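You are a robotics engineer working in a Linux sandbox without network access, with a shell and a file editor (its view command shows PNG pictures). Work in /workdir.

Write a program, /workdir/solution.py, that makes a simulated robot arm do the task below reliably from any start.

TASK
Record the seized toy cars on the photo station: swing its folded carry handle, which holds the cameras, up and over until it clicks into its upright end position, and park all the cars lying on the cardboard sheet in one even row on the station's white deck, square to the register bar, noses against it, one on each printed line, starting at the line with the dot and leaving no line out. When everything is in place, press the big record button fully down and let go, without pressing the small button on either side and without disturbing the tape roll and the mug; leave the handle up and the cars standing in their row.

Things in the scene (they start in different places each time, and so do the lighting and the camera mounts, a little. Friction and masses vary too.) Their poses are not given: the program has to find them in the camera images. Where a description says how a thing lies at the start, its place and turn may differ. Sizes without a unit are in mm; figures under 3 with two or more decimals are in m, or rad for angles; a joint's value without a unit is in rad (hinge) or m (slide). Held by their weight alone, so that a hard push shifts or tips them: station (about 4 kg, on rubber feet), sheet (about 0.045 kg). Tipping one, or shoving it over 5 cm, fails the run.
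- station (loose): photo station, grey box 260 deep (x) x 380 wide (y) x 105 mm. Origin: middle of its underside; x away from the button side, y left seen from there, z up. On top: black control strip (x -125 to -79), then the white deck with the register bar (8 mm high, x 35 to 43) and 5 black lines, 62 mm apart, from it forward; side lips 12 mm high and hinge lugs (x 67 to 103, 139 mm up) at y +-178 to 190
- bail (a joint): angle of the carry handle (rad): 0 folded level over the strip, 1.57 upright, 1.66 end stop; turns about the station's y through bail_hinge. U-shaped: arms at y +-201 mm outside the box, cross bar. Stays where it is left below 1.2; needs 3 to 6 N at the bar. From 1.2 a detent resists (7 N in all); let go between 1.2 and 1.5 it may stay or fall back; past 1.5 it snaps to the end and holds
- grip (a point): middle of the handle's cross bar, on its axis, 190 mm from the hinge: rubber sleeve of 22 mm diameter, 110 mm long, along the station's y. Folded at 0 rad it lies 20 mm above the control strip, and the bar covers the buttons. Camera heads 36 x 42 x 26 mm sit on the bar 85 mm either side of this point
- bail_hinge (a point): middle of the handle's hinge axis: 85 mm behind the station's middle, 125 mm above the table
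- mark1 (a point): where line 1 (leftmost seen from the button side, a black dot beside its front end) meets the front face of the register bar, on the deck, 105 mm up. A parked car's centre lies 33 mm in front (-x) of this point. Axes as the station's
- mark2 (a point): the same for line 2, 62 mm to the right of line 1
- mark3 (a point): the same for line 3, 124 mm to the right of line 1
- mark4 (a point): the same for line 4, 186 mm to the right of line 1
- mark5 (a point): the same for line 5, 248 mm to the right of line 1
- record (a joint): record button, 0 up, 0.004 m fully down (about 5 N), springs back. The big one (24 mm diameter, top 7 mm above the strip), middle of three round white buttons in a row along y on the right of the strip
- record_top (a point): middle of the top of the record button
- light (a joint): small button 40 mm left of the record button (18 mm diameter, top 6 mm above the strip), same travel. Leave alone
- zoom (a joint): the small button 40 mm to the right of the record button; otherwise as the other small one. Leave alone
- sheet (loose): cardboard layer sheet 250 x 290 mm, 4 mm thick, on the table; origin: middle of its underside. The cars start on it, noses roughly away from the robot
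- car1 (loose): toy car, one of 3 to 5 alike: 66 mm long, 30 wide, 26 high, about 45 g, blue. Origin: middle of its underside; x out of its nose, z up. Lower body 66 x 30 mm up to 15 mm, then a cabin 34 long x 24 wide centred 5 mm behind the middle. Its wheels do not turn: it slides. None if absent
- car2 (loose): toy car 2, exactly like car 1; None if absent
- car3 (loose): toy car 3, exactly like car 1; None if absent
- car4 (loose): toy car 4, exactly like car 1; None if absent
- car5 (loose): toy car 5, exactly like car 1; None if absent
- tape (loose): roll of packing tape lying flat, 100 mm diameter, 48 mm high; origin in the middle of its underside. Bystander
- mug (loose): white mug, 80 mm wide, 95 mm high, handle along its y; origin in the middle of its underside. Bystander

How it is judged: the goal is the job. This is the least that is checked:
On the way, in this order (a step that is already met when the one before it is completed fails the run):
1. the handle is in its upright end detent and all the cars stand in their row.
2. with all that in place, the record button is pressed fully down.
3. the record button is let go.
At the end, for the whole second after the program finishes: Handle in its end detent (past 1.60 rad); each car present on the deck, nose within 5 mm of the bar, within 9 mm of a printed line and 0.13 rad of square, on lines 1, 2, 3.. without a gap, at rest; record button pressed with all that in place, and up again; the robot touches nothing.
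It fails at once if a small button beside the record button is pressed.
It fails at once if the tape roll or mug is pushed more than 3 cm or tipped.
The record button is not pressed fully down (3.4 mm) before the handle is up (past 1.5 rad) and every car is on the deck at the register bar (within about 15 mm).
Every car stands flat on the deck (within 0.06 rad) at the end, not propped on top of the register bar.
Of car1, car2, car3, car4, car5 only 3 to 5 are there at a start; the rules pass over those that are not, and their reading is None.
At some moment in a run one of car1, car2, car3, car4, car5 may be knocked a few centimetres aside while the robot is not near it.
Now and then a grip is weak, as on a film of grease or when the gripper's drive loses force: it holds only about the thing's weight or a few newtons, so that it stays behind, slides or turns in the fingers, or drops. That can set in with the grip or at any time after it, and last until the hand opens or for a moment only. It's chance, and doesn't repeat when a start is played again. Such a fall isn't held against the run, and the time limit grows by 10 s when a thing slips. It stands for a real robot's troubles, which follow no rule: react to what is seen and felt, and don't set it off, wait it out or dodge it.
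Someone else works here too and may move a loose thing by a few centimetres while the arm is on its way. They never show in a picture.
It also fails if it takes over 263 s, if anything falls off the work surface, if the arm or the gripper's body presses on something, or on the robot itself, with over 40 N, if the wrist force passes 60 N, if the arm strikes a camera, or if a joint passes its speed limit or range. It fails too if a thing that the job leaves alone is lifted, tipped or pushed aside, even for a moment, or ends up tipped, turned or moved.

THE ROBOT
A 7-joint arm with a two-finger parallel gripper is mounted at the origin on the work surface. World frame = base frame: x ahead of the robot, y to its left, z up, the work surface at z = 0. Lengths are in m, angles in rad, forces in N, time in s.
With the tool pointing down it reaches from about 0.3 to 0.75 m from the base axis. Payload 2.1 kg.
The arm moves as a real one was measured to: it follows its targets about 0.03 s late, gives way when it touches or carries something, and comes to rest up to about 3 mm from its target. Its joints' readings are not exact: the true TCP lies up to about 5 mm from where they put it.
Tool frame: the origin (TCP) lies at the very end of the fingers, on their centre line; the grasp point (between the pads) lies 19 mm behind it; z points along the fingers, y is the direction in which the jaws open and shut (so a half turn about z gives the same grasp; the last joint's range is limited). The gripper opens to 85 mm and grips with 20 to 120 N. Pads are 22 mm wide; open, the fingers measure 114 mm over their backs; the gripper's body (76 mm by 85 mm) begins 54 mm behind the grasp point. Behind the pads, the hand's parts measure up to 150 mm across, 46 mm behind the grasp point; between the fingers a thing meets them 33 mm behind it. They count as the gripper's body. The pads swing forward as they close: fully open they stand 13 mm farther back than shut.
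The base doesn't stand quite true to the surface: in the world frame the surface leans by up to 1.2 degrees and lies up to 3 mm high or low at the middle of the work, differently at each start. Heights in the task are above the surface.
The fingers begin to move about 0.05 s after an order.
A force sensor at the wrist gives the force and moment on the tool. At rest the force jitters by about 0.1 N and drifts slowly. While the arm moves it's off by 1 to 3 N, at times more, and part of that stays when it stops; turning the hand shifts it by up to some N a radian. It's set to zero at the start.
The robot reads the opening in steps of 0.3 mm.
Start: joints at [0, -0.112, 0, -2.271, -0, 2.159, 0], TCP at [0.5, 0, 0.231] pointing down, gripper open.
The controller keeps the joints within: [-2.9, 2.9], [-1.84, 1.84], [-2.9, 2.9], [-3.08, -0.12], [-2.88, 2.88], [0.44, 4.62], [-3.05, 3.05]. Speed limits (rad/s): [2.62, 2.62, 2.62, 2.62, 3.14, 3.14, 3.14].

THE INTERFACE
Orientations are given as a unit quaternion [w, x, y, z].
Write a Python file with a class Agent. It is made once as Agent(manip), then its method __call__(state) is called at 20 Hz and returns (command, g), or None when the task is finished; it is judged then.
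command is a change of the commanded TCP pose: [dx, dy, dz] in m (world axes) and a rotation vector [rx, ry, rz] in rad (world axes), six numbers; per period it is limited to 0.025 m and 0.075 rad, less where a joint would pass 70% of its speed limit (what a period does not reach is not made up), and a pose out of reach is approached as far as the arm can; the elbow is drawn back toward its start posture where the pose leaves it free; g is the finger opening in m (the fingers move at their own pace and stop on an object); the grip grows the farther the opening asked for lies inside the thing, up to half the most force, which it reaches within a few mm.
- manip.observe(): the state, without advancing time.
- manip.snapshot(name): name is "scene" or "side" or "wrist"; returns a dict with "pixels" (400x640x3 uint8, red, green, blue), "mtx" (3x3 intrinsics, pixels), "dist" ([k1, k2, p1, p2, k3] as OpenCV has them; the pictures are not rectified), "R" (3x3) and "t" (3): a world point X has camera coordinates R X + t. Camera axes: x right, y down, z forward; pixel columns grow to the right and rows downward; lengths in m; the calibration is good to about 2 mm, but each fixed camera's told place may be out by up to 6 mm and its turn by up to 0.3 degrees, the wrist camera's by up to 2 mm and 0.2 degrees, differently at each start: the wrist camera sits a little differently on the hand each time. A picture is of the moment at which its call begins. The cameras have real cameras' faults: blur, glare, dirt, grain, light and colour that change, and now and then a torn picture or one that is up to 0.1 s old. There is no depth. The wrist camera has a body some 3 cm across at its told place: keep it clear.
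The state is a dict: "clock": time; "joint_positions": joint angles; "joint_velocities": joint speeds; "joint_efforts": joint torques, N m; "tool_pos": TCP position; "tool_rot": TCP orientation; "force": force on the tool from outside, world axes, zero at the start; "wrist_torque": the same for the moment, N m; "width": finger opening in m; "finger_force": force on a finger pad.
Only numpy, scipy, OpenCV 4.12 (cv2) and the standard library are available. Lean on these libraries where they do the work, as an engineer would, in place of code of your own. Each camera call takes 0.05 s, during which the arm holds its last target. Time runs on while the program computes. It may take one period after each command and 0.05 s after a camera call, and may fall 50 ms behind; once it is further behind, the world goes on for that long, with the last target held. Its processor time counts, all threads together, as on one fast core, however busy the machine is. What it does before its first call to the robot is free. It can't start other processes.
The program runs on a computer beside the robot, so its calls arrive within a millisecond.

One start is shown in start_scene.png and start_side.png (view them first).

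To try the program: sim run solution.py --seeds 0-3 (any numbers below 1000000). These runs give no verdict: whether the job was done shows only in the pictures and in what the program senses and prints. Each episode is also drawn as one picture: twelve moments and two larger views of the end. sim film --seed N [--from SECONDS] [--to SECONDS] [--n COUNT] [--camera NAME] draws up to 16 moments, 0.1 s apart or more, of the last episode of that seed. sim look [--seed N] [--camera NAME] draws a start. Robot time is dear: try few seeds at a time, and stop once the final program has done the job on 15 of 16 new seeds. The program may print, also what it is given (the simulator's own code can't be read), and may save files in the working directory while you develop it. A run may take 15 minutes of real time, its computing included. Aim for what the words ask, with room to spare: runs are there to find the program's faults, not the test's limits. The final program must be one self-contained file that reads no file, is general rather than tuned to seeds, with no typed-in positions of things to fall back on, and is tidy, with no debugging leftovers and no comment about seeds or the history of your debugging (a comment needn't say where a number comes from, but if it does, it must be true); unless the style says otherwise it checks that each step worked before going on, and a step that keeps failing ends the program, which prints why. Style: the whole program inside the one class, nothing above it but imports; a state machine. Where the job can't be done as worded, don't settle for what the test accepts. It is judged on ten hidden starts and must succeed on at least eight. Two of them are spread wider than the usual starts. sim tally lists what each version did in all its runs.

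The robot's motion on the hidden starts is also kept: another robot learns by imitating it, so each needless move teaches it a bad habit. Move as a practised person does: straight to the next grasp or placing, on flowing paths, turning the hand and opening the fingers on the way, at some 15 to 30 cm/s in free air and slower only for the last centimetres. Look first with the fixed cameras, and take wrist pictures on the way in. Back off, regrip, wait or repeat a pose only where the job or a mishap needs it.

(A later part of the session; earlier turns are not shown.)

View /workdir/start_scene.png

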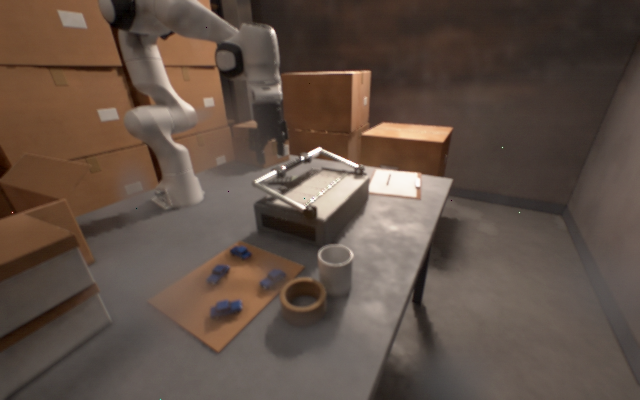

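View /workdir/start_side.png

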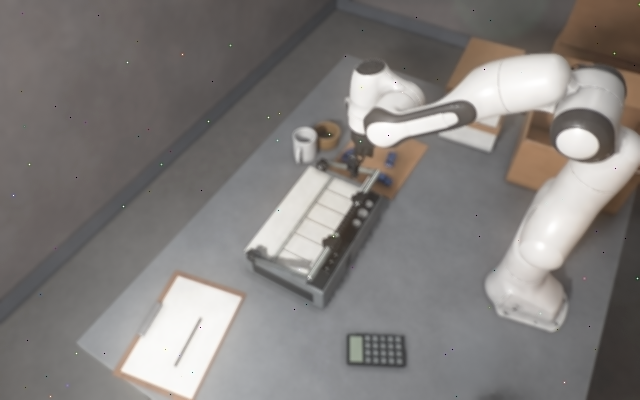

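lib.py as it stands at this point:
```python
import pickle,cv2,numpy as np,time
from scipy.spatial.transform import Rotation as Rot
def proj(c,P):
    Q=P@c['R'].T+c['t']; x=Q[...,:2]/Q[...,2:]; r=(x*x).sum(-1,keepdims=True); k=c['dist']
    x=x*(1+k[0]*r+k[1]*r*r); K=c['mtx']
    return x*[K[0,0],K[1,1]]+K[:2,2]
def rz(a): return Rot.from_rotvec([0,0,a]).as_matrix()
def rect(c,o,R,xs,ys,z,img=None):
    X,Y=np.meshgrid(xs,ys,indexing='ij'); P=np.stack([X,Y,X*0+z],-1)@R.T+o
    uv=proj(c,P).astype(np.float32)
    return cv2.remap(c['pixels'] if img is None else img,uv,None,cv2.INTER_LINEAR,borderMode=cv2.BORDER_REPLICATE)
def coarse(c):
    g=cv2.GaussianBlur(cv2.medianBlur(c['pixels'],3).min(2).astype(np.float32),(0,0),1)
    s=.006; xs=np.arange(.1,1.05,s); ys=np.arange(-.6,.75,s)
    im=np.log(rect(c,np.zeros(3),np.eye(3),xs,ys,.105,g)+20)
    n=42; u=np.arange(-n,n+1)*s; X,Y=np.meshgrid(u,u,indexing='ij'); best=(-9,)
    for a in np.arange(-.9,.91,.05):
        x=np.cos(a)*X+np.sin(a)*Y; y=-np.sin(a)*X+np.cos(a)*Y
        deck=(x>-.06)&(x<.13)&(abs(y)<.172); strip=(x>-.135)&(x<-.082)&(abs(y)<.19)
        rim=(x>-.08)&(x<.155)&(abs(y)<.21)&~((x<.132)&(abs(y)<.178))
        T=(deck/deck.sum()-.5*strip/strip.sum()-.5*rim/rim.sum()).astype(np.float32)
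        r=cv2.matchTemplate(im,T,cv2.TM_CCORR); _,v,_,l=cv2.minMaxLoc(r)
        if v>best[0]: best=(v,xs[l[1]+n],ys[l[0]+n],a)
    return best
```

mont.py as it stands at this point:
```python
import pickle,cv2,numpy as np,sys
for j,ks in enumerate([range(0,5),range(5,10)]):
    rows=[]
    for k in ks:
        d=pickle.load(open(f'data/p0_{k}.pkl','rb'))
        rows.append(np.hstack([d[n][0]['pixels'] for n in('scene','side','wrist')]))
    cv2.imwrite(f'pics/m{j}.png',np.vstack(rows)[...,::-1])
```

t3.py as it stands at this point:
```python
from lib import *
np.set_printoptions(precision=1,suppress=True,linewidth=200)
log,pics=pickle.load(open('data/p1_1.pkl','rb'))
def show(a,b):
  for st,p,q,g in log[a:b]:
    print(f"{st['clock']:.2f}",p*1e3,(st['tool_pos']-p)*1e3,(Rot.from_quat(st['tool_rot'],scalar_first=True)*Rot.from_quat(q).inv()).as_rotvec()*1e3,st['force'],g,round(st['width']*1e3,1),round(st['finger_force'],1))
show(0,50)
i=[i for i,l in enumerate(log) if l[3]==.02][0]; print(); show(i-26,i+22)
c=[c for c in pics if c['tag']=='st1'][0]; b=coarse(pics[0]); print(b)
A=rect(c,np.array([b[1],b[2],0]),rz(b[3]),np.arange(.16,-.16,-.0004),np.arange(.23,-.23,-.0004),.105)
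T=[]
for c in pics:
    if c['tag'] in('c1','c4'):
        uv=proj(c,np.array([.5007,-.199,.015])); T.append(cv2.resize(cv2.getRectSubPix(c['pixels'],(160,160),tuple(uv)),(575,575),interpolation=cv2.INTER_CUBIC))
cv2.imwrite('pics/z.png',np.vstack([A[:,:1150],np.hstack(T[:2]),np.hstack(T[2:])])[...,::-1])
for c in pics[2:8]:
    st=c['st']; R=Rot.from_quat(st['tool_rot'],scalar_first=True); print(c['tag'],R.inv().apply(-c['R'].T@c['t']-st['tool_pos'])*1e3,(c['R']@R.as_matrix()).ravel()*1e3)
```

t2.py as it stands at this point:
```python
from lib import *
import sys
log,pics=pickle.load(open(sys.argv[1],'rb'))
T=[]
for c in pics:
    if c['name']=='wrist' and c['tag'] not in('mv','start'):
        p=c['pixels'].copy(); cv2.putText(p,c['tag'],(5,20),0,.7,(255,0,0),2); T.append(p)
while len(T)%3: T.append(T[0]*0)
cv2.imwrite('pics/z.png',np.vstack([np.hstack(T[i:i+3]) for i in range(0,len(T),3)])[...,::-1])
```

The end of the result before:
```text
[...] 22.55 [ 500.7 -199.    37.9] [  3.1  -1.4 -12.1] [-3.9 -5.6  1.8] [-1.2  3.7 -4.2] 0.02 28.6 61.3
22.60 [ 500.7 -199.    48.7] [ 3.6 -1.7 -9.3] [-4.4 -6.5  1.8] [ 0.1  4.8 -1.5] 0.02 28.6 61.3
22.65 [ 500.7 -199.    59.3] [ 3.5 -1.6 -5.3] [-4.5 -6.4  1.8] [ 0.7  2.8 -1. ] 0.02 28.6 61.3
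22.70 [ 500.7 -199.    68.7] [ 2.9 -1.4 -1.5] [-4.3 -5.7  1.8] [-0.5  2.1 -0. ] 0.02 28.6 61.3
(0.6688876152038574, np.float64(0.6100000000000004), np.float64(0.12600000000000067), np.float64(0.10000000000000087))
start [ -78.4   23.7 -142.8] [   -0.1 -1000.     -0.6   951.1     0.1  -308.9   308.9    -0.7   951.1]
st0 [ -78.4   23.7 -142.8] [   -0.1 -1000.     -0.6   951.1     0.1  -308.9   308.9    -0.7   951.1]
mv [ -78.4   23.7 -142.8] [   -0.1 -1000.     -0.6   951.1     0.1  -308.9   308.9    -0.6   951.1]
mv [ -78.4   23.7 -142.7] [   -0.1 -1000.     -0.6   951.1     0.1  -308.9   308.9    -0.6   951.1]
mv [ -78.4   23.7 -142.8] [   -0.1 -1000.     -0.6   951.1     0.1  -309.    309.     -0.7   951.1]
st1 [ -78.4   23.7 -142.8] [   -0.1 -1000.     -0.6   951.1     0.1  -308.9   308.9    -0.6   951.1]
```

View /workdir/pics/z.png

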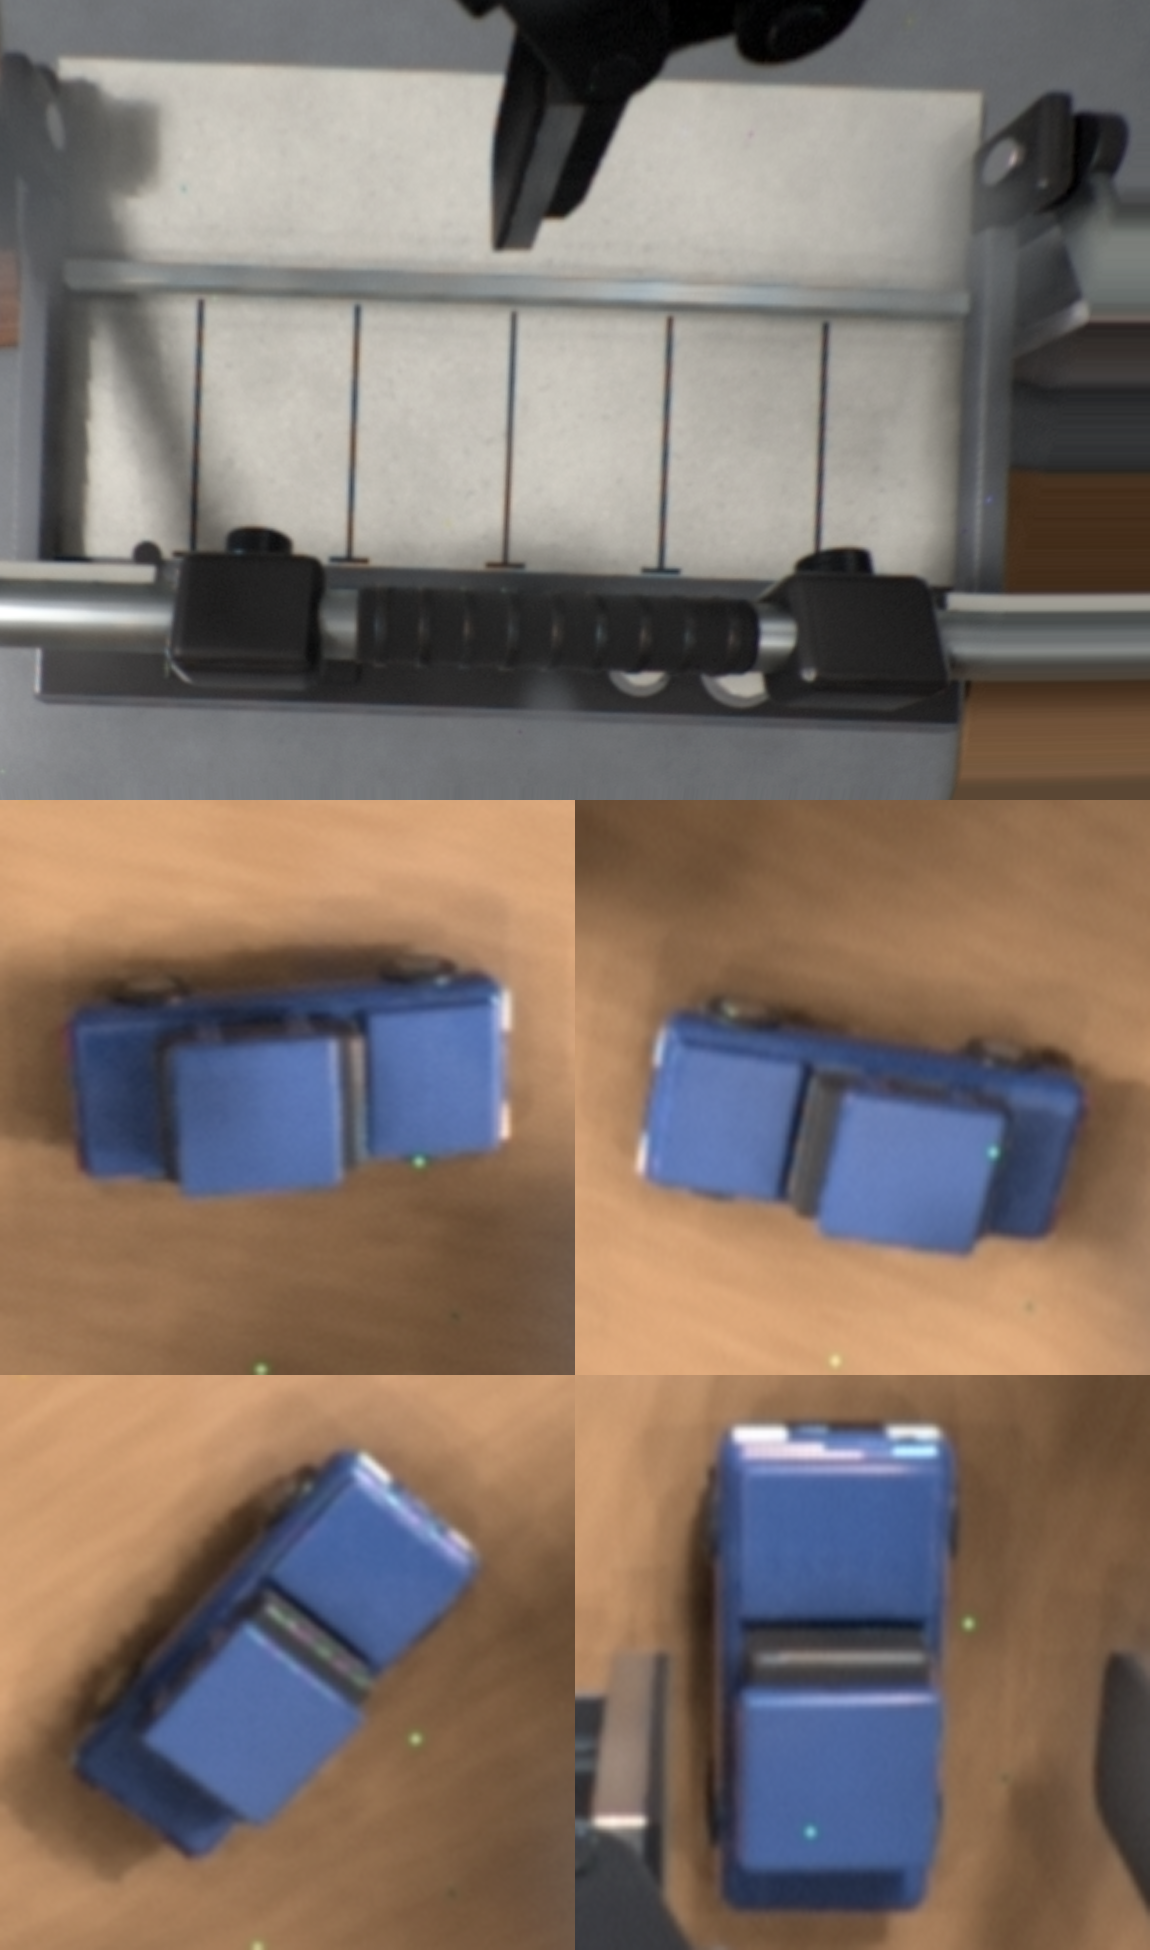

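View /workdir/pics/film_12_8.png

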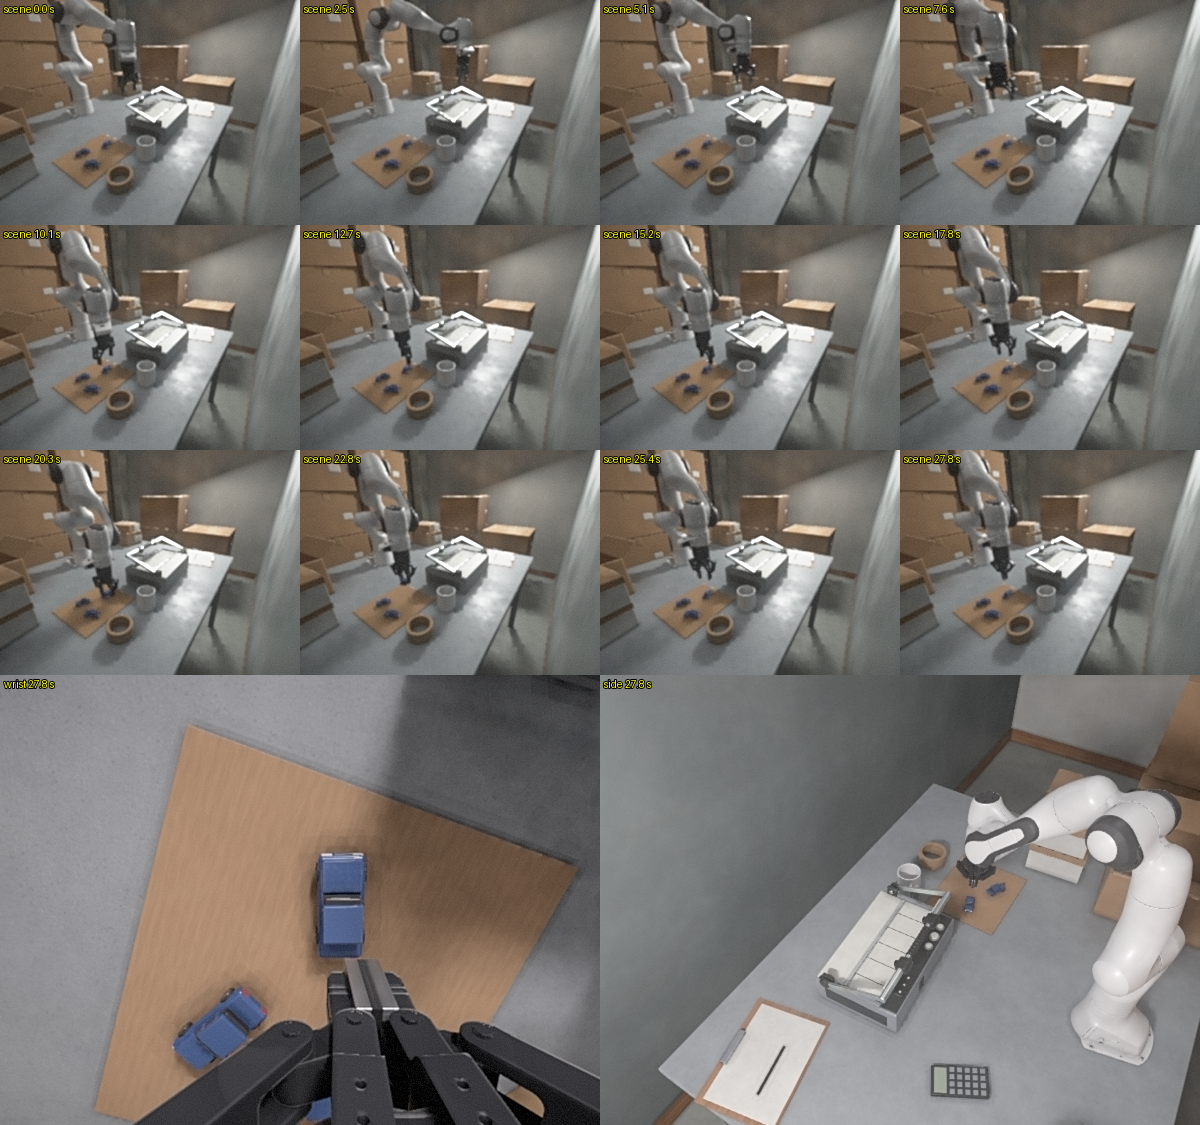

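```bash
cd /workdir; mkdir -p src; cat > src/a_head.py <<'E'
import cv2
import numpy as np
from scipy.interpolate import BSpline
from scipy.ndimage import gaussian_filter1d
from scipy.spatial.transform import Rotation


class Agent:
    """Raises the photo station's handle, parks the cars in a row and presses record.

    A state machine: every state is a generator that yields one command per period and returns
    the name of the next state. Frames are 4x4 matrices. A hand pose is the vector
    [x, y, z, lean about x, lean about y, yaw]; its yaw is not wrapped, so that it follows the last joint.
    """

    DT = 0.05

    # The station, in its own frame.
    DECK = 0.105
    LINES = 0.124 - 0.062 * np.arange(5)
    BAR_FACE = 0.035
    HINGE = np.array([0.085, 0.0, 0.125])
    HANDLE_RADIUS = 0.19
    HANDLE_UP = 1.66
    BUTTON = np.array([-0.102, -0.085, 0.112])

E
cat > src/d_geom.py <<'E'
    # ------------------------------------------------------------------ geometry

    @staticmethod
    def frame(position=(0, 0, 0), rotvec=(0, 0, 0)):
        T = np.eye(4)
        T[:3, :3] = cv2.Rodrigues(np.array(rotvec, float))[0]
        T[:3, 3] = position
        return T

    @staticmethod
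    def apply(T, points):
        return np.asarray(points) @ T[:3, :3].T + T[:3, 3]

    @staticmethod
    def heading(T):
        return np.arctan2(T[1, 0], T[0, 0])

    @staticmethod
    def wrap(angle):
        return (angle + np.pi) % (2 * np.pi) - np.pi

    def grip_point(self, angle):
        """The middle of the handle's bar in the station's frame."""
        return self.HINGE + self.HANDLE_RADIUS * np.array([-np.cos(angle), 0.0, np.sin(angle)])

    # ------------------------------------------------------------------ pictures

    def develop(self, shot):
        """Adds what the fits need to a snapshot: the camera's place, log brightness and blueness."""
        rgb = cv2.GaussianBlur(shot["pixels"].astype(np.float32), (0, 0), 0.7)
        shot["eye"] = -shot["R"].T @ shot["t"]
        shot["light"] = cv2.log(cv2.transform(rgb, np.full((1, 3), 1 / 3)) + 15)
        shot["blue"] = cv2.log((rgb[..., 2] + 12) / (rgb[..., 0] + 12))
        return shot

    @staticmethod
    def project(shot, points):
        local = points @ shot["R"].T + shot["t"]
        xy = local[..., :2] / np.maximum(local[..., 2:], 1e-3)
        r2 = np.minimum(xy[..., :1] ** 2 + xy[..., 1:] ** 2, 4.0)
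        k, mtx = shot["dist"], shot["mtx"]
        return xy * (1 + r2 * (k[0] + r2 * (k[1] + r2 * k[4]))) * np.diag(mtx)[:2] + mtx[:2, 2]

    @staticmethod
    def rays(shot, pixels):
        xy = cv2.undistortPoints(np.asarray(pixels, float).reshape(-1, 1, 2), shot["mtx"], shot["dist"])[:, 0]
        return np.c_[xy, np.ones(len(xy))] @ shot["R"]

    @staticmethod
    def sample(image, pixels):
        grid = pixels.reshape(-1, pixels.shape[-2], 2).astype(np.float32)
        values = cv2.remap(image, grid, None, cv2.INTER_LINEAR, borderMode=cv2.BORDER_REPLICATE)
        return values.reshape(pixels.shape[:-1])

    def in_view(self, shot, pixels, border=3):
        """Which pixels lie inside the picture and clear of the hand."""
        size = np.array(shot["light"].shape[::-1])
        inside = np.all((pixels > border) & (pixels < size - 1 - border), axis=-1)
        if "hand" in shot:
            inside &= self.sample(shot["hand"], pixels) == 0
        return inside

    def rectify(self, shot, image, xs, ys, z):
        """The picture as seen from straight above on the plane at height z; rows are x, columns y."""
        x, y = np.meshgrid(xs, ys, indexing="ij")
        return self.sample(image, self.project(shot, np.stack([x, y, np.full_like(x, z)], -1)))

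    @staticmethod
    def peaks(response, offsets):
        """Place (interpolated) and height of the peak in each row of a response."""
        rows = np.arange(len(response))
        best = np.clip(response.argmax(1), 1, response.shape[1] - 2)
        left, top, right = (response[rows, best + k] for k in (-1, 0, 1))
        shift = np.clip(0.5 * (right - left) / np.maximum(2 * top - left - right, 1e-6), -1, 1)
        return offsets[best] + shift * (offsets[1] - offsets[0]), np.where(top >= np.maximum(left, right), top, 0)

E
cat > src/e_station.py <<'E'
    # ------------------------------------------------------------------ seeing the station

    def station_marks(self):
        """Edges on the station's top: rows of point, normal (dark to bright), kind.

        Kind 0 is a printed line, 1 the deck's front or back edge, 2 a button's rim, 3 the deck's side.
        """
        marks = [(x, y, self.DECK, 0, 1, 0, 0) for y in self.LINES for x in np.arange(-0.06, 0.03, 0.0105)]
        for y in np.r_[self.LINES + 0.02, self.LINES - 0.02, self.LINES[1:] + 0.031]:
            marks += [(self.DECK_FRONT, y, self.DECK, 1, 0, 0, 1), (self.DECK_BACK, y, self.DECK, -1, 0, 0, 1)]
        for offset, radius, drop in ((0, 0.012, 0), (0.04, 0.009, 0.001), (-0.04, 0.009, 0.001)):
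            for normal in np.array([[1, 0, 0], [-1, 0, 0], [0, 1, 0], [0, -1, 0]]):
                marks.append((*(self.BUTTON + [0, offset, -drop] - radius * normal), *normal, 2))
        marks += [(x, 0.177 * side, self.DECK, 0, -side, 0, 3) for side in (1, -1) for x in np.arange(-0.06, 0.03, 0.015)]
        return np.array(marks, float)

    def search_station(self, shot):
        """Finds the white deck with its dark strip and rim anywhere within the arm's reach."""
        cell, half = 0.006, 42
        xs, ys = np.arange(0.05, 1.1, cell), np.arange(-0.75, 0.8, cell)
        top = self.rectify(shot, np.log(shot["pixels"].min(2).astype(np.float32) + 20), xs, ys, self.DECK)
        u, v = np.mgrid[-half:half + 1, -half:half + 1] * cell
        found = []
        for yaw in np.arange(-1.0, 1.01, 0.05):
            x, y = np.cos(yaw) * u + np.sin(yaw) * v, np.cos(yaw) * v - np.sin(yaw) * u
            deck = (x > -0.06) & (x < 0.125) & (abs(y) < 0.172)
            strip = (x > -0.135) & (x < -0.08) & (abs(y) < 0.19)
            rim = (x > -0.08) & (x < 0.15) & (abs(y) < 0.21) & ((x > 0.127) | (abs(y) > 0.178))
            template = deck / deck.sum() - 0.5 * strip / strip.sum() - 0.5 * rim / rim.sum()
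            _, score, _, at = cv2.minMaxLoc(cv2.matchTemplate(top, template.astype(np.float32), cv2.TM_CCORR))
            found.append((score, xs[at[1] + half], ys[at[0] + half], yaw))
        for _ in range(3):
            if found:
                _, x, y, yaw = max(found)
                found = [f for f in found if np.hypot(f[1] - x, f[2] - y) > 0.05]
                station = self.fit_station(shot, self.frame((x, y, 0), (0, 0, yaw)), flat=True)
                if station is not None:
                    return station
        return None

    def mark_responses(self, shot, station, offsets):
        """How much the picture looks like each mark at each offset along that mark's normal."""
        point, normal, kind = self.marks[:, :3], self.marks[:, 3:6], self.marks[:, 6]
        along = np.cross(normal, [0, 0, 1]) * np.where(kind == 2, 0.0015, 0.0035)[:, None]
        spots = point[:, None] + offsets[:, None] * normal[:, None]
        pixels = self.project(shot, self.apply(station, spots))
        sideways = self.project(shot, self.apply(station, point + along)) - self.project(shot, self.apply(station, point))
        profile = sum(self.sample(shot["light"], pixels + k * sideways[:, None]) for k in (-1, -0.5, 0, 0.5, 1)) / 5
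        eye = self.apply(np.linalg.inv(station), shot["eye"])
        pixel_size = np.linalg.norm(eye - [0, 0, self.DECK]) / shot["mtx"][0, 0]
        reach = int(np.ceil(max(0.0025, 2.2 * pixel_size) / (offsets[1] - offsets[0])))
        profile = gaussian_filter1d(profile, reach / 4, axis=1)
        before, after = np.roll(profile, reach, 1), np.roll(profile, -reach, 1)
        line = np.minimum(before, after) - profile
        line = np.where(line > 0, 0.5 * (before + after) - profile, 0)
        step = gaussian_filter1d(profile, reach / 4, axis=1, order=1) * reach
        response = np.where(kind[:, None] == 0, line, step)
        response[:, :reach] = response[:, -reach:] = 0
        return np.maximum(response, 0) * self.in_view(shot, pixels) * ~self.behind_handle(eye, spots), pixel_size

    def behind_handle(self, eye, points):
        """Which points the handle's bar hides from an eye, all in the station's frame."""
        if self.handle is None:
            return np.zeros(points.shape[:-1], bool)
        bar, sight = self.grip_point(self.handle) - eye, points - eye
        miss = abs(bar[0] * sight[..., 2] - bar[2] * sight[..., 0]) / np.hypot(sight[..., 0], sight[..., 2])
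        return miss < 0.022

    def fit_station(self, shot, station, flat=False):
        """The station's frame from one picture, given a guess within some 5 cm; None if it is not seen well.

        The marks first vote for a shift and a turn; a robust least-squares fit to the nearest edges follows.
        """
        point, normal, kind = self.marks[:, :3], self.marks[:, 3:6], self.marks[:, 6]
        offsets = np.arange(-0.075, 0.0751, 0.001)
        response, _ = self.mark_responses(shot, station, offsets)
        votes = cv2.dilate(np.tanh(response / np.where(kind == 0, 0.08, 0.3)[:, None]), np.ones((1, 3)))
        votes = gaussian_filter1d(votes, 1.0, axis=1)
        shifts, turns = np.arange(-0.05, 0.0501, 0.001), np.arange(-0.2, 0.201, 0.01)
        arm = np.cross(point, normal)
        moved = turns[:, None, None] * arm[:, 2, None] + normal.sum(1)[:, None] * shifts
        index = np.clip(np.rint((moved - offsets[0]) / 0.001).astype(int), 0, len(offsets) - 1)
        tally = votes[np.arange(len(point))[:, None], index]
        for_x, for_y = (tally[:, normal[:, axis] != 0].sum(1) - 20 * abs(shifts) for axis in (0, 1))
        best = np.argmax(for_x.max(1) + for_y.max(1))
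        station = station @ self.frame((shifts[for_x[best].argmax()], shifts[for_y[best].argmax()], 0), (0, 0, turns[best]))

        trust = 1 / np.array([0.05, 0.05, 1e-5, 1e-5, 1e-5, 0.5] if flat else [0.05, 0.05, 0.005, 0.003, 0.003, 0.5])
        total = np.zeros(6)
        for span in (0.006, 0.003):
            offsets = np.arange(-0.015, 0.0151, 0.0005)
            response, pixel_size = self.mark_responses(shot, station, offsets)
            near = abs(offsets) < span + pixel_size
            found, strength = self.peaks(response[:, near], offsets[near])
            seen = (strength > np.where(kind == 0, 0.012, 0.08)) & (kind < 3)
            sight = point + found[:, None] * normal - self.apply(np.linalg.inv(station), shot["eye"])
            plane = normal - np.outer((normal * sight).sum(1) / sight[:, 2], [0, 0, 1])
            jacobian = np.c_[plane, np.cross(point - [0, 0, self.DECK], plane)]
            noise, step = 0.6 * pixel_size + 0.0003, np.zeros(6)
            for scale in (4, 2, 1, 1, 1):
                weight = seen / noise ** 2 / (1 + ((found - jacobian @ step) / (scale * noise)) ** 2) ** 2
                step = np.linalg.solve(jacobian.T * weight @ jacobian + np.diag(trust ** 2),
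                                       jacobian.T @ (weight * found) - trust ** 2 * total)
            total += step
            station = station @ self.frame(step[:3] + [0, 0, self.DECK], step[3:]) @ self.frame((0, 0, -self.DECK))
        good = seen & (abs(found - jacobian @ step) < 1.5 * noise)
        lines = sum((good & (kind == 0) & (point[:, 1] == y)).sum() >= 2 for y in self.LINES)
        self.dbg = (lines, (good & (kind == 0)).sum(), (good & (kind == 1)).sum(), (good & (kind == 2)).sum(), np.where(seen, found - jacobian @ step, np.nan))  # DEV
        enough = lines >= (4 if flat else 2) and (good & (kind == 0)).sum() >= 9 and (good & (normal[:, 0] != 0)).sum() >= 4
        return station if enough else None

    def handle_match(self, shot, station, angles):
        """For each angle, how well the bar's pattern (dark sleeve and heads, bright tube) matches the picture."""
        ys = np.arange(-0.196, 0.197, 0.004)
        dark = (abs(ys) < 0.054) | (abs(abs(ys) - 0.085) < 0.019)
        width = np.where(abs(abs(ys) - 0.085) < 0.019, 0.017, np.where(dark, 0.011, 0.009))
        centre = np.array([self.grip_point(a) for a in angles])
        across = np.cross(centre - self.apply(np.linalg.inv(station), shot["eye"]), [0, 1, 0])
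        across /= np.linalg.norm(across, axis=1, keepdims=True)
        shares = np.array([-1.35, -0.75, -0.4, 0, 0.4, 0.75, 1.35])
        spots = centre[:, None, None] + np.outer(ys, [0, 1, 0]) + across[:, None, None] * np.outer(shares, width)[..., None]
        pixels = self.project(shot, self.apply(station, spots))
        light, seen = self.sample(shot["light"], pixels), self.in_view(shot, pixels).all(1)
        count = np.maximum(seen.sum(1, keepdims=True), 1)
        pattern = seen * ((seen * dark).sum(1, keepdims=True) / count - dark)
        inner = light[:, 1:-1]
        inner = seen[:, None] * (inner - (inner * seen[:, None]).sum(2, keepdims=True) / count[..., None])
        match = (inner * pattern[:, None]).sum(2) / np.sqrt(((inner ** 2).sum(2) + 0.5) * ((pattern ** 2).sum(1)[:, None] + 1))
        outline = np.tanh(3 * (light[:, [0, -1]] - light[:, [1, -2]])) * (seen * dark)[:, None]
        return match.mean(1) + 0.7 * outline.sum((1, 2)) / (2 * dark.sum())

    def find_handle(self, views, low=-0.03, high=1.72):
        """The handle's angle from (picture, station frame in that picture) pairs, and the mean match."""
        angles = np.arange(low, high, 0.01)
        score = gaussian_filter1d(np.mean([self.handle_match(*view, angles) for view in views], 0), 1.0)
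        return max(angles[score.argmax()], 0.0), score.max()

E
cat > mk.py <<'E'
import glob,re,sys
def build(dev=True):
    s=''.join(open(f).read() for f in sorted(glob.glob('src/*.py')))
    if not dev: s=''.join(l for l in s.splitlines(True) if not l.rstrip().endswith('# DEV'))
    return s.rstrip()+'\n'
def load():
    ns={}; exec(compile(build(),'built','exec'),ns); open('built','w').write(build()); return ns['Agent']
E
sed -i 's/^    BAR_FACE = 0.035/    BAR_FACE = 0.035\n    DECK_FRONT, DECK_BACK = -0.072, 0.125/' src/a_head.py
cat > t4.py <<'E'
from lib import *
import mk
np.set_printoptions(precision=1,suppress=True,linewidth=200)
A=mk.load(); a=A.__new__(A); a.marks=a.station_marks()
def P(T): return None if T is None else np.r_[T[:3,3],Rot.from_matrix(T[:3,:3]).as_rotvec()]*1e3
T=[]
for k in range(10):
    d=pickle.load(open(f'data/p0_{k}.pkl','rb')); a.handle=None
    s,sc,w=[a.develop(d[n][0]) for n in('side','scene','wrist')]
    t=time.time(); S=a.search_station(s); t1=time.time(); print(k,P(S),a.dbg[:4],round(t1-t,3))
    if S is None: continue
    h=[a.find_handle([(c,S)]) for c in(s,sc,w)]+[a.find_handle([(s,S),(sc,S),(w,S)])]; a.handle=h[-1][0]
    t=time.time(); W=a.fit_station(w,S); print('   ',P(W),a.dbg[:4],round(time.time()-t,3),[(round(float(x),2),round(float(y),2)) for x,y in h], W is not None and a.find_handle([(w,W)]))
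for f in('data/p1_0.pkl','data/p1_1.pkl'):
    log,pics=pickle.load(open(f,'rb')); a.handle=None; s,sc=a.develop(pics[0]),a.develop(pics[1]); S=a.search_station(s); a.handle=a.find_handle([(s,S),(sc,S)])[0]; print(P(S),a.handle)
    for c in pics[2:24]:
        W=a.fit_station(a.develop(c),S); r=a.dbg[4]; M=a.marks
        print(c['tag'],P(W),np.array(a.dbg[:4]),W is not None and np.array(a.find_handle([(c,W)]))*100,np.array([np.nanmedian(np.r_[r[m]]) for m in((M[:,6]==1)&(M[:,3]>0),(M[:,6]==1)&(M[:,3]<0))])*1e3)
        if W is not None: S=W
        if c['tag'] in('st0','st1','st2','start') and W is not None:
            im=rect(c,W[:3,3],W[:3,:3],np.arange(.14,-.14,-.0005),np.arange(.2,-.2,-.0005),.105)
            for x in(35,43,-72,125,-79,-125): cv2.line(im,(380,280-2*x),(420,280-2*x),(255,0,0))
            T.append(im)
while len(T)%2: T.append(T[0]*0)
cv2.imwrite('pics/z.png',np.vstack([np.hstack(T[i:i+2]) for i in range(0,len(T),2)])[...,::-1])
E
python3 -W ignore t4.py
```

View /workdir/pics/z.png

```text
0 [ 546.7  243.3   -0.     0.    -0.  -124.6] (np.int64(5), np.int64(44), np.int64(20), np.int64(1)) 1.57
    None (np.int64(2), np.int64(18), np.int64(2), np.int64(0)) 0.029 [(0.16, 1.25), (0.24, 1.14), (0.15, 0.06), (0.21, 0.64)] False
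1 [521.3 255.8   0.    0.   -0.  109.3] (np.int64(5), np.int64(44), np.int64(22), np.int64(1)) 0.094
    [529.3 256.    3.5   0.2   0.1 104.6] (np.int64(2), np.int64(18), np.int64(7), np.int64(0)) 0.026 [(0.06, 1.1), (0.02, 0.79), (0.13, 0.75), (0.03, 0.86)] (np.float64(0.04000000000000001), np.float64(0.8655592203610241))
2 [ 537.4  285.9   -0.     0.    -0.  -105.6] (np.int64(5), np.int64(44), np.int64(18), np.int64(0)) 0.125
    [527.8 283.    1.7   0.2   0.4 -68.1] (np.int64(2), np.int64(14), np.int64(5), np.int64(0)) 0.033 [(0.13, 1.04), (0.25, 0.61), (0.0, 0.0), (0.2, 0.34)] (0.0, np.float64(0.0))
3 [548.5 217.2   0.   -0.    0.  -97.3] (np.int64(5), np.int64(45), np.int64(24), np.int64(1)) 0.128
    [ 555.7  214.7    3.9   -0.2   -0.7 -102.1] (np.int64(3), np.int64(26), np.int64(10), np.int64(0)) 0.029 [(0.11, 1.06), (0.16, 1.2), (0.16, 0.6), (0.15, 0.91)] (np.float64(0.11000000000000001), np.float64(0.7424225203398211))
4 [558.2 263.6   0.   -0.   -0.   14.1] (np.int64(5), np.int64(45), np.int64(20), np.int64(3)) 0.102
    None (np.int64(2), np.int64(17), np.int64(3), np.int64(0)) 0.029 [(0.07, 0.9), (0.08, 1.09), (0.05, 0.75), (0.08, 0.91)] False
5 [619.9 106.3   0.    0.   -0.  -61.4] (np.int64(5), np.int64(16), np.int64(21), np.int64(1)) 0.109
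    [564.  107.    4.7   0.2  -0.    6. ] (np.int64(3), np.int64(12), np.int64(7), np.int64(0)) 0.036 [(0.27, 1.11), (0.33, 1.25), (0.3, 1.25), (0.3, 1.09)] (np.float64(0.5800000000000001), np.float64(0.4986945883292347))
6 [555.7 179.4   0.   -0.   -0.  -30.1] (np.int64(5), np.int64(45), np.int64(20), np.int64(1)) 0.111
    None (np.int64(3), np.int64(22), np.int64(1), np.int64(0)) 0.024 [(0.16, 1.21), (0.23, 1.04), (0.22, 0.78), (0.21, 0.94)] False
7 [587.6 208.4  -0.    0.   -0.  -72.4] (np.int64(5), np.int64(45), np.int64(17), np.int64(2)) 0.105
    None (np.int64(3), np.int64(21), np.int64(3), np.int64(0)) 0.028 [(0.03, 1.0), (0.13, 1.08), (0.07, 0.86), (0.1, 0.86)] False
8 [604.6 143.5   0.   -0.    0.   71.5] (np.int64(4), np.int64(28), np.int64(14), np.int64(1)) 0.108
    None (np.int64(2), np.int64(7), np.int64(4), np.int64(0)) 0.028 [(0.25, 0.97), (0.28, 0.72), (0.36, 0.86), (0.27, 0.78)] False
9 [507.4 248.7  -0.    0.   -0.   70.6] (np.int64(5), np.int64(45), np.int64(23), np.int64(2)) 0.115
    [514.8 237.5   1.8  -0.    0.1  62.8] (np.int64(2), np.int64(18), np.int64(8), np.int64(0)) 0.035 [(0.13, 1.17), (0.13, 1.16), (0.02, 0.66), (0.13, 0.95)] (np.float64(0.060000000000000026), np.float64(0.6647813016019266))
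[558.  263.6   0.   -0.   -0.   15.4] 0.08000000000000002
start [562.5 264.7   0.2   0.1  -0.1  41.6] [ 2 16  4  0] [ 5.  57.3] [0.  0.1]
st0 [549.5 287.8   1.6  -0.1  -3.3  20. ] [ 5 45 19  0] [13.  98.6] [-0.2 -0.9]
mv [549.6 288.1   1.4   0.2  -6.2  16.9] [ 5 45 19  0] [ 14.  100.7] [-0.2 -1.1]
mv [550.5 288.5   1.2   1.1  -9.5  10.6] [ 5 44 21  0] [ 13.  102.7] [-0.6 -0.3]
mv [550.5 288.8   0.7   2.7 -12.8  13. ] [ 5 44 23  0] [ 16.  101.5] [-0.4 -0.3]
st1 [550.6 289.1   0.5   5.2 -16.3  16.8] [ 5 45 23  0] [ 16.  103.5] [-0.2 -0.6]
mv [550.9 289.2   0.6   7.  -20.   17.2] [ 5 45 23  0] [ 17.  104.6] [-0.2 -0.4]
mv [551.1 289.2   0.5   9.  -22.8  16.6] [ 5 45 21  0] [ 17.  101.4] [-0.2 -0.4]
mv [551.5 289.1   0.4  10.3 -25.2  18.6] [ 5 44 21  0] [ 19.  102.1] [-0.2 -0.4]
mv [552.  288.9   0.3  10.1 -27.7  21.2] [ 5 41 19  0] [ 17.  104.3] [-0.2 -0.6]
mv [552.5 288.5  -0.3  10.3 -29.9  22.4] [ 5 42 20  0] [ 16.  101.6] [-0.3 -0.4]
mv [552.7 288.1  -0.6  10.2 -31.6  22.1] [ 5 45 21  0] [99.  24.4] [-0.3 -0.2]
mv [552.5 287.6  -0.8  10.2 -32.   19.4] [ 5 45 20  0] [17.  81.3] [-0.1 -0.1]
mv [552.2 287.4  -0.6   9.7 -31.7  19.4] [ 4 36 21  0] [18.  98.9] [-0.  0.]
mv [551.7 287.4  -0.1   9.  -30.2  18. ] [ 4 36 22  0] [ 19.  101.8] [0.1 0.1]
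st2 [551.2 287.5   0.4   8.4 -27.9  17.4] [ 4 36 21  0] [ 19.  102.8] [0.2 0.2]
mv [551.2 287.4   0.3   8.2 -27.1  17.5] [ 4 36 21  0] [ 18.  100.5] [0.1 0. ]
mv [550.3 286.1   3.2   7.8 -23.9  15.5] [ 4 32 16  0] [20.  97.3] [0.4 1.2]
mv [551.7 286.7  -0.6   7.9 -26.4  19.3] [ 4 34 16  0] [18.  97.3] [-0.2 -0.3]
mv [551.8 286.5  -0.5   8.3 -28.4  19. ] [ 3 27 15  0] [18.  95.4] [-0.1 -0.2]
mv [552.  286.1  -0.9   8.  -29.7  21.1] [ 3 23 10  0] [ 3.  93.7] [-0.2 -0.3]
mv [551.6 285.6  -1.2   7.7 -30.5  25.2] [ 2 18  8  0] [11.  88.1] [-0.2 -0.4]
[603.4 143.3   0.   -0.    0.   69.2] 0.27
start None [2 6 4 0] False [nan 0.1]
st0 [611.1 151.8   2.9   1.1  -0.1  65.3] [ 5 45 11  0] [ 34.  134.2] [3. 0.]
mv [611.2 152.1   2.7   1.   -0.2  62.6] [ 5 45 10  0] [ 34.  135.8] [nan -0.]
mv [611.1 152.2   2.5   0.2  -0.4  60.5] [ 5 44 11  0] [ 35.  129.7] [nan  0.]
mv [611.  152.3   2.2   0.2  -0.7  60.9] [ 5 44 12  0] [ 35.  131.1] [nan -0.]
st1 [610.9 152.5   2.2   1.7  -0.8  63.5] [ 5 45 11  0] [ 35.  130.1] [nan  0.]
mv [611.1 152.5   2.3   2.4  -1.   67.3] [ 5 45 10  0] [ 35.  133.6] [nan  0.]
mv [611.6 152.4   2.3   2.8  -1.1  70.1] [ 5 45  8  0] [ 33. 130.] [nan  0.]
mv [612.2 152.2   2.2   3.   -1.2  72.3] [ 5 43  9  0] [ 31.  116.7] [nan  0.]
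mv [612.7 151.8   1.9   2.9  -1.2  73.8] [ 5 35  9  0] [ 29.  112.5] [nan -0.]
mv [613.1 151.3   1.5   2.4  -1.1  73.8] [ 5 37  9  0] [27. 66.] [nan  0.]
mv [613.1 150.6   1.3   1.6  -1.   72.5] [ 5 40 10  0] [27.  35.4] [nan -0.]
mv [612.6 149.9   1.3   0.8  -0.9  69.4] [ 5 40  9  0] [29.  86.2] [nan  0.]
mv [611.9 149.6   1.7  -0.1  -0.9  67.7] [ 5 40  9  0] [ 31.  105.9] [nan 0.1]
mv [610.8 149.6   2.6  -0.6  -1.   66.5] [ 4 32 10  0] [ 30.  109.3] [nan  0.]
st2 [610.  149.7   3.4  -0.7  -1.1  65.2] [ 4 32 10  0] [ 31.  109.6] [nan -0.]
mv [610.8 149.4   2.5  -0.8  -1.2  65.5] [ 4 32  9  0] [ 30.  109.4] [nan -0.]
mv [612.3 148.8   1.   -0.9  -1.3  65.6] [ 4 32  7  0] [ 29.  109.2] [nan  0.]
mv [612.8 148.4   0.3  -1.2  -1.4  67.9] [ 3 23  5  0] [ 28.  109.9] [ nan -0.1]
mv None [ 3 17  0  0] False [nan nan]
mv None [2 7 0 0] False [nan nan]
mv None [1 4 0 0] False [nan nan]
```

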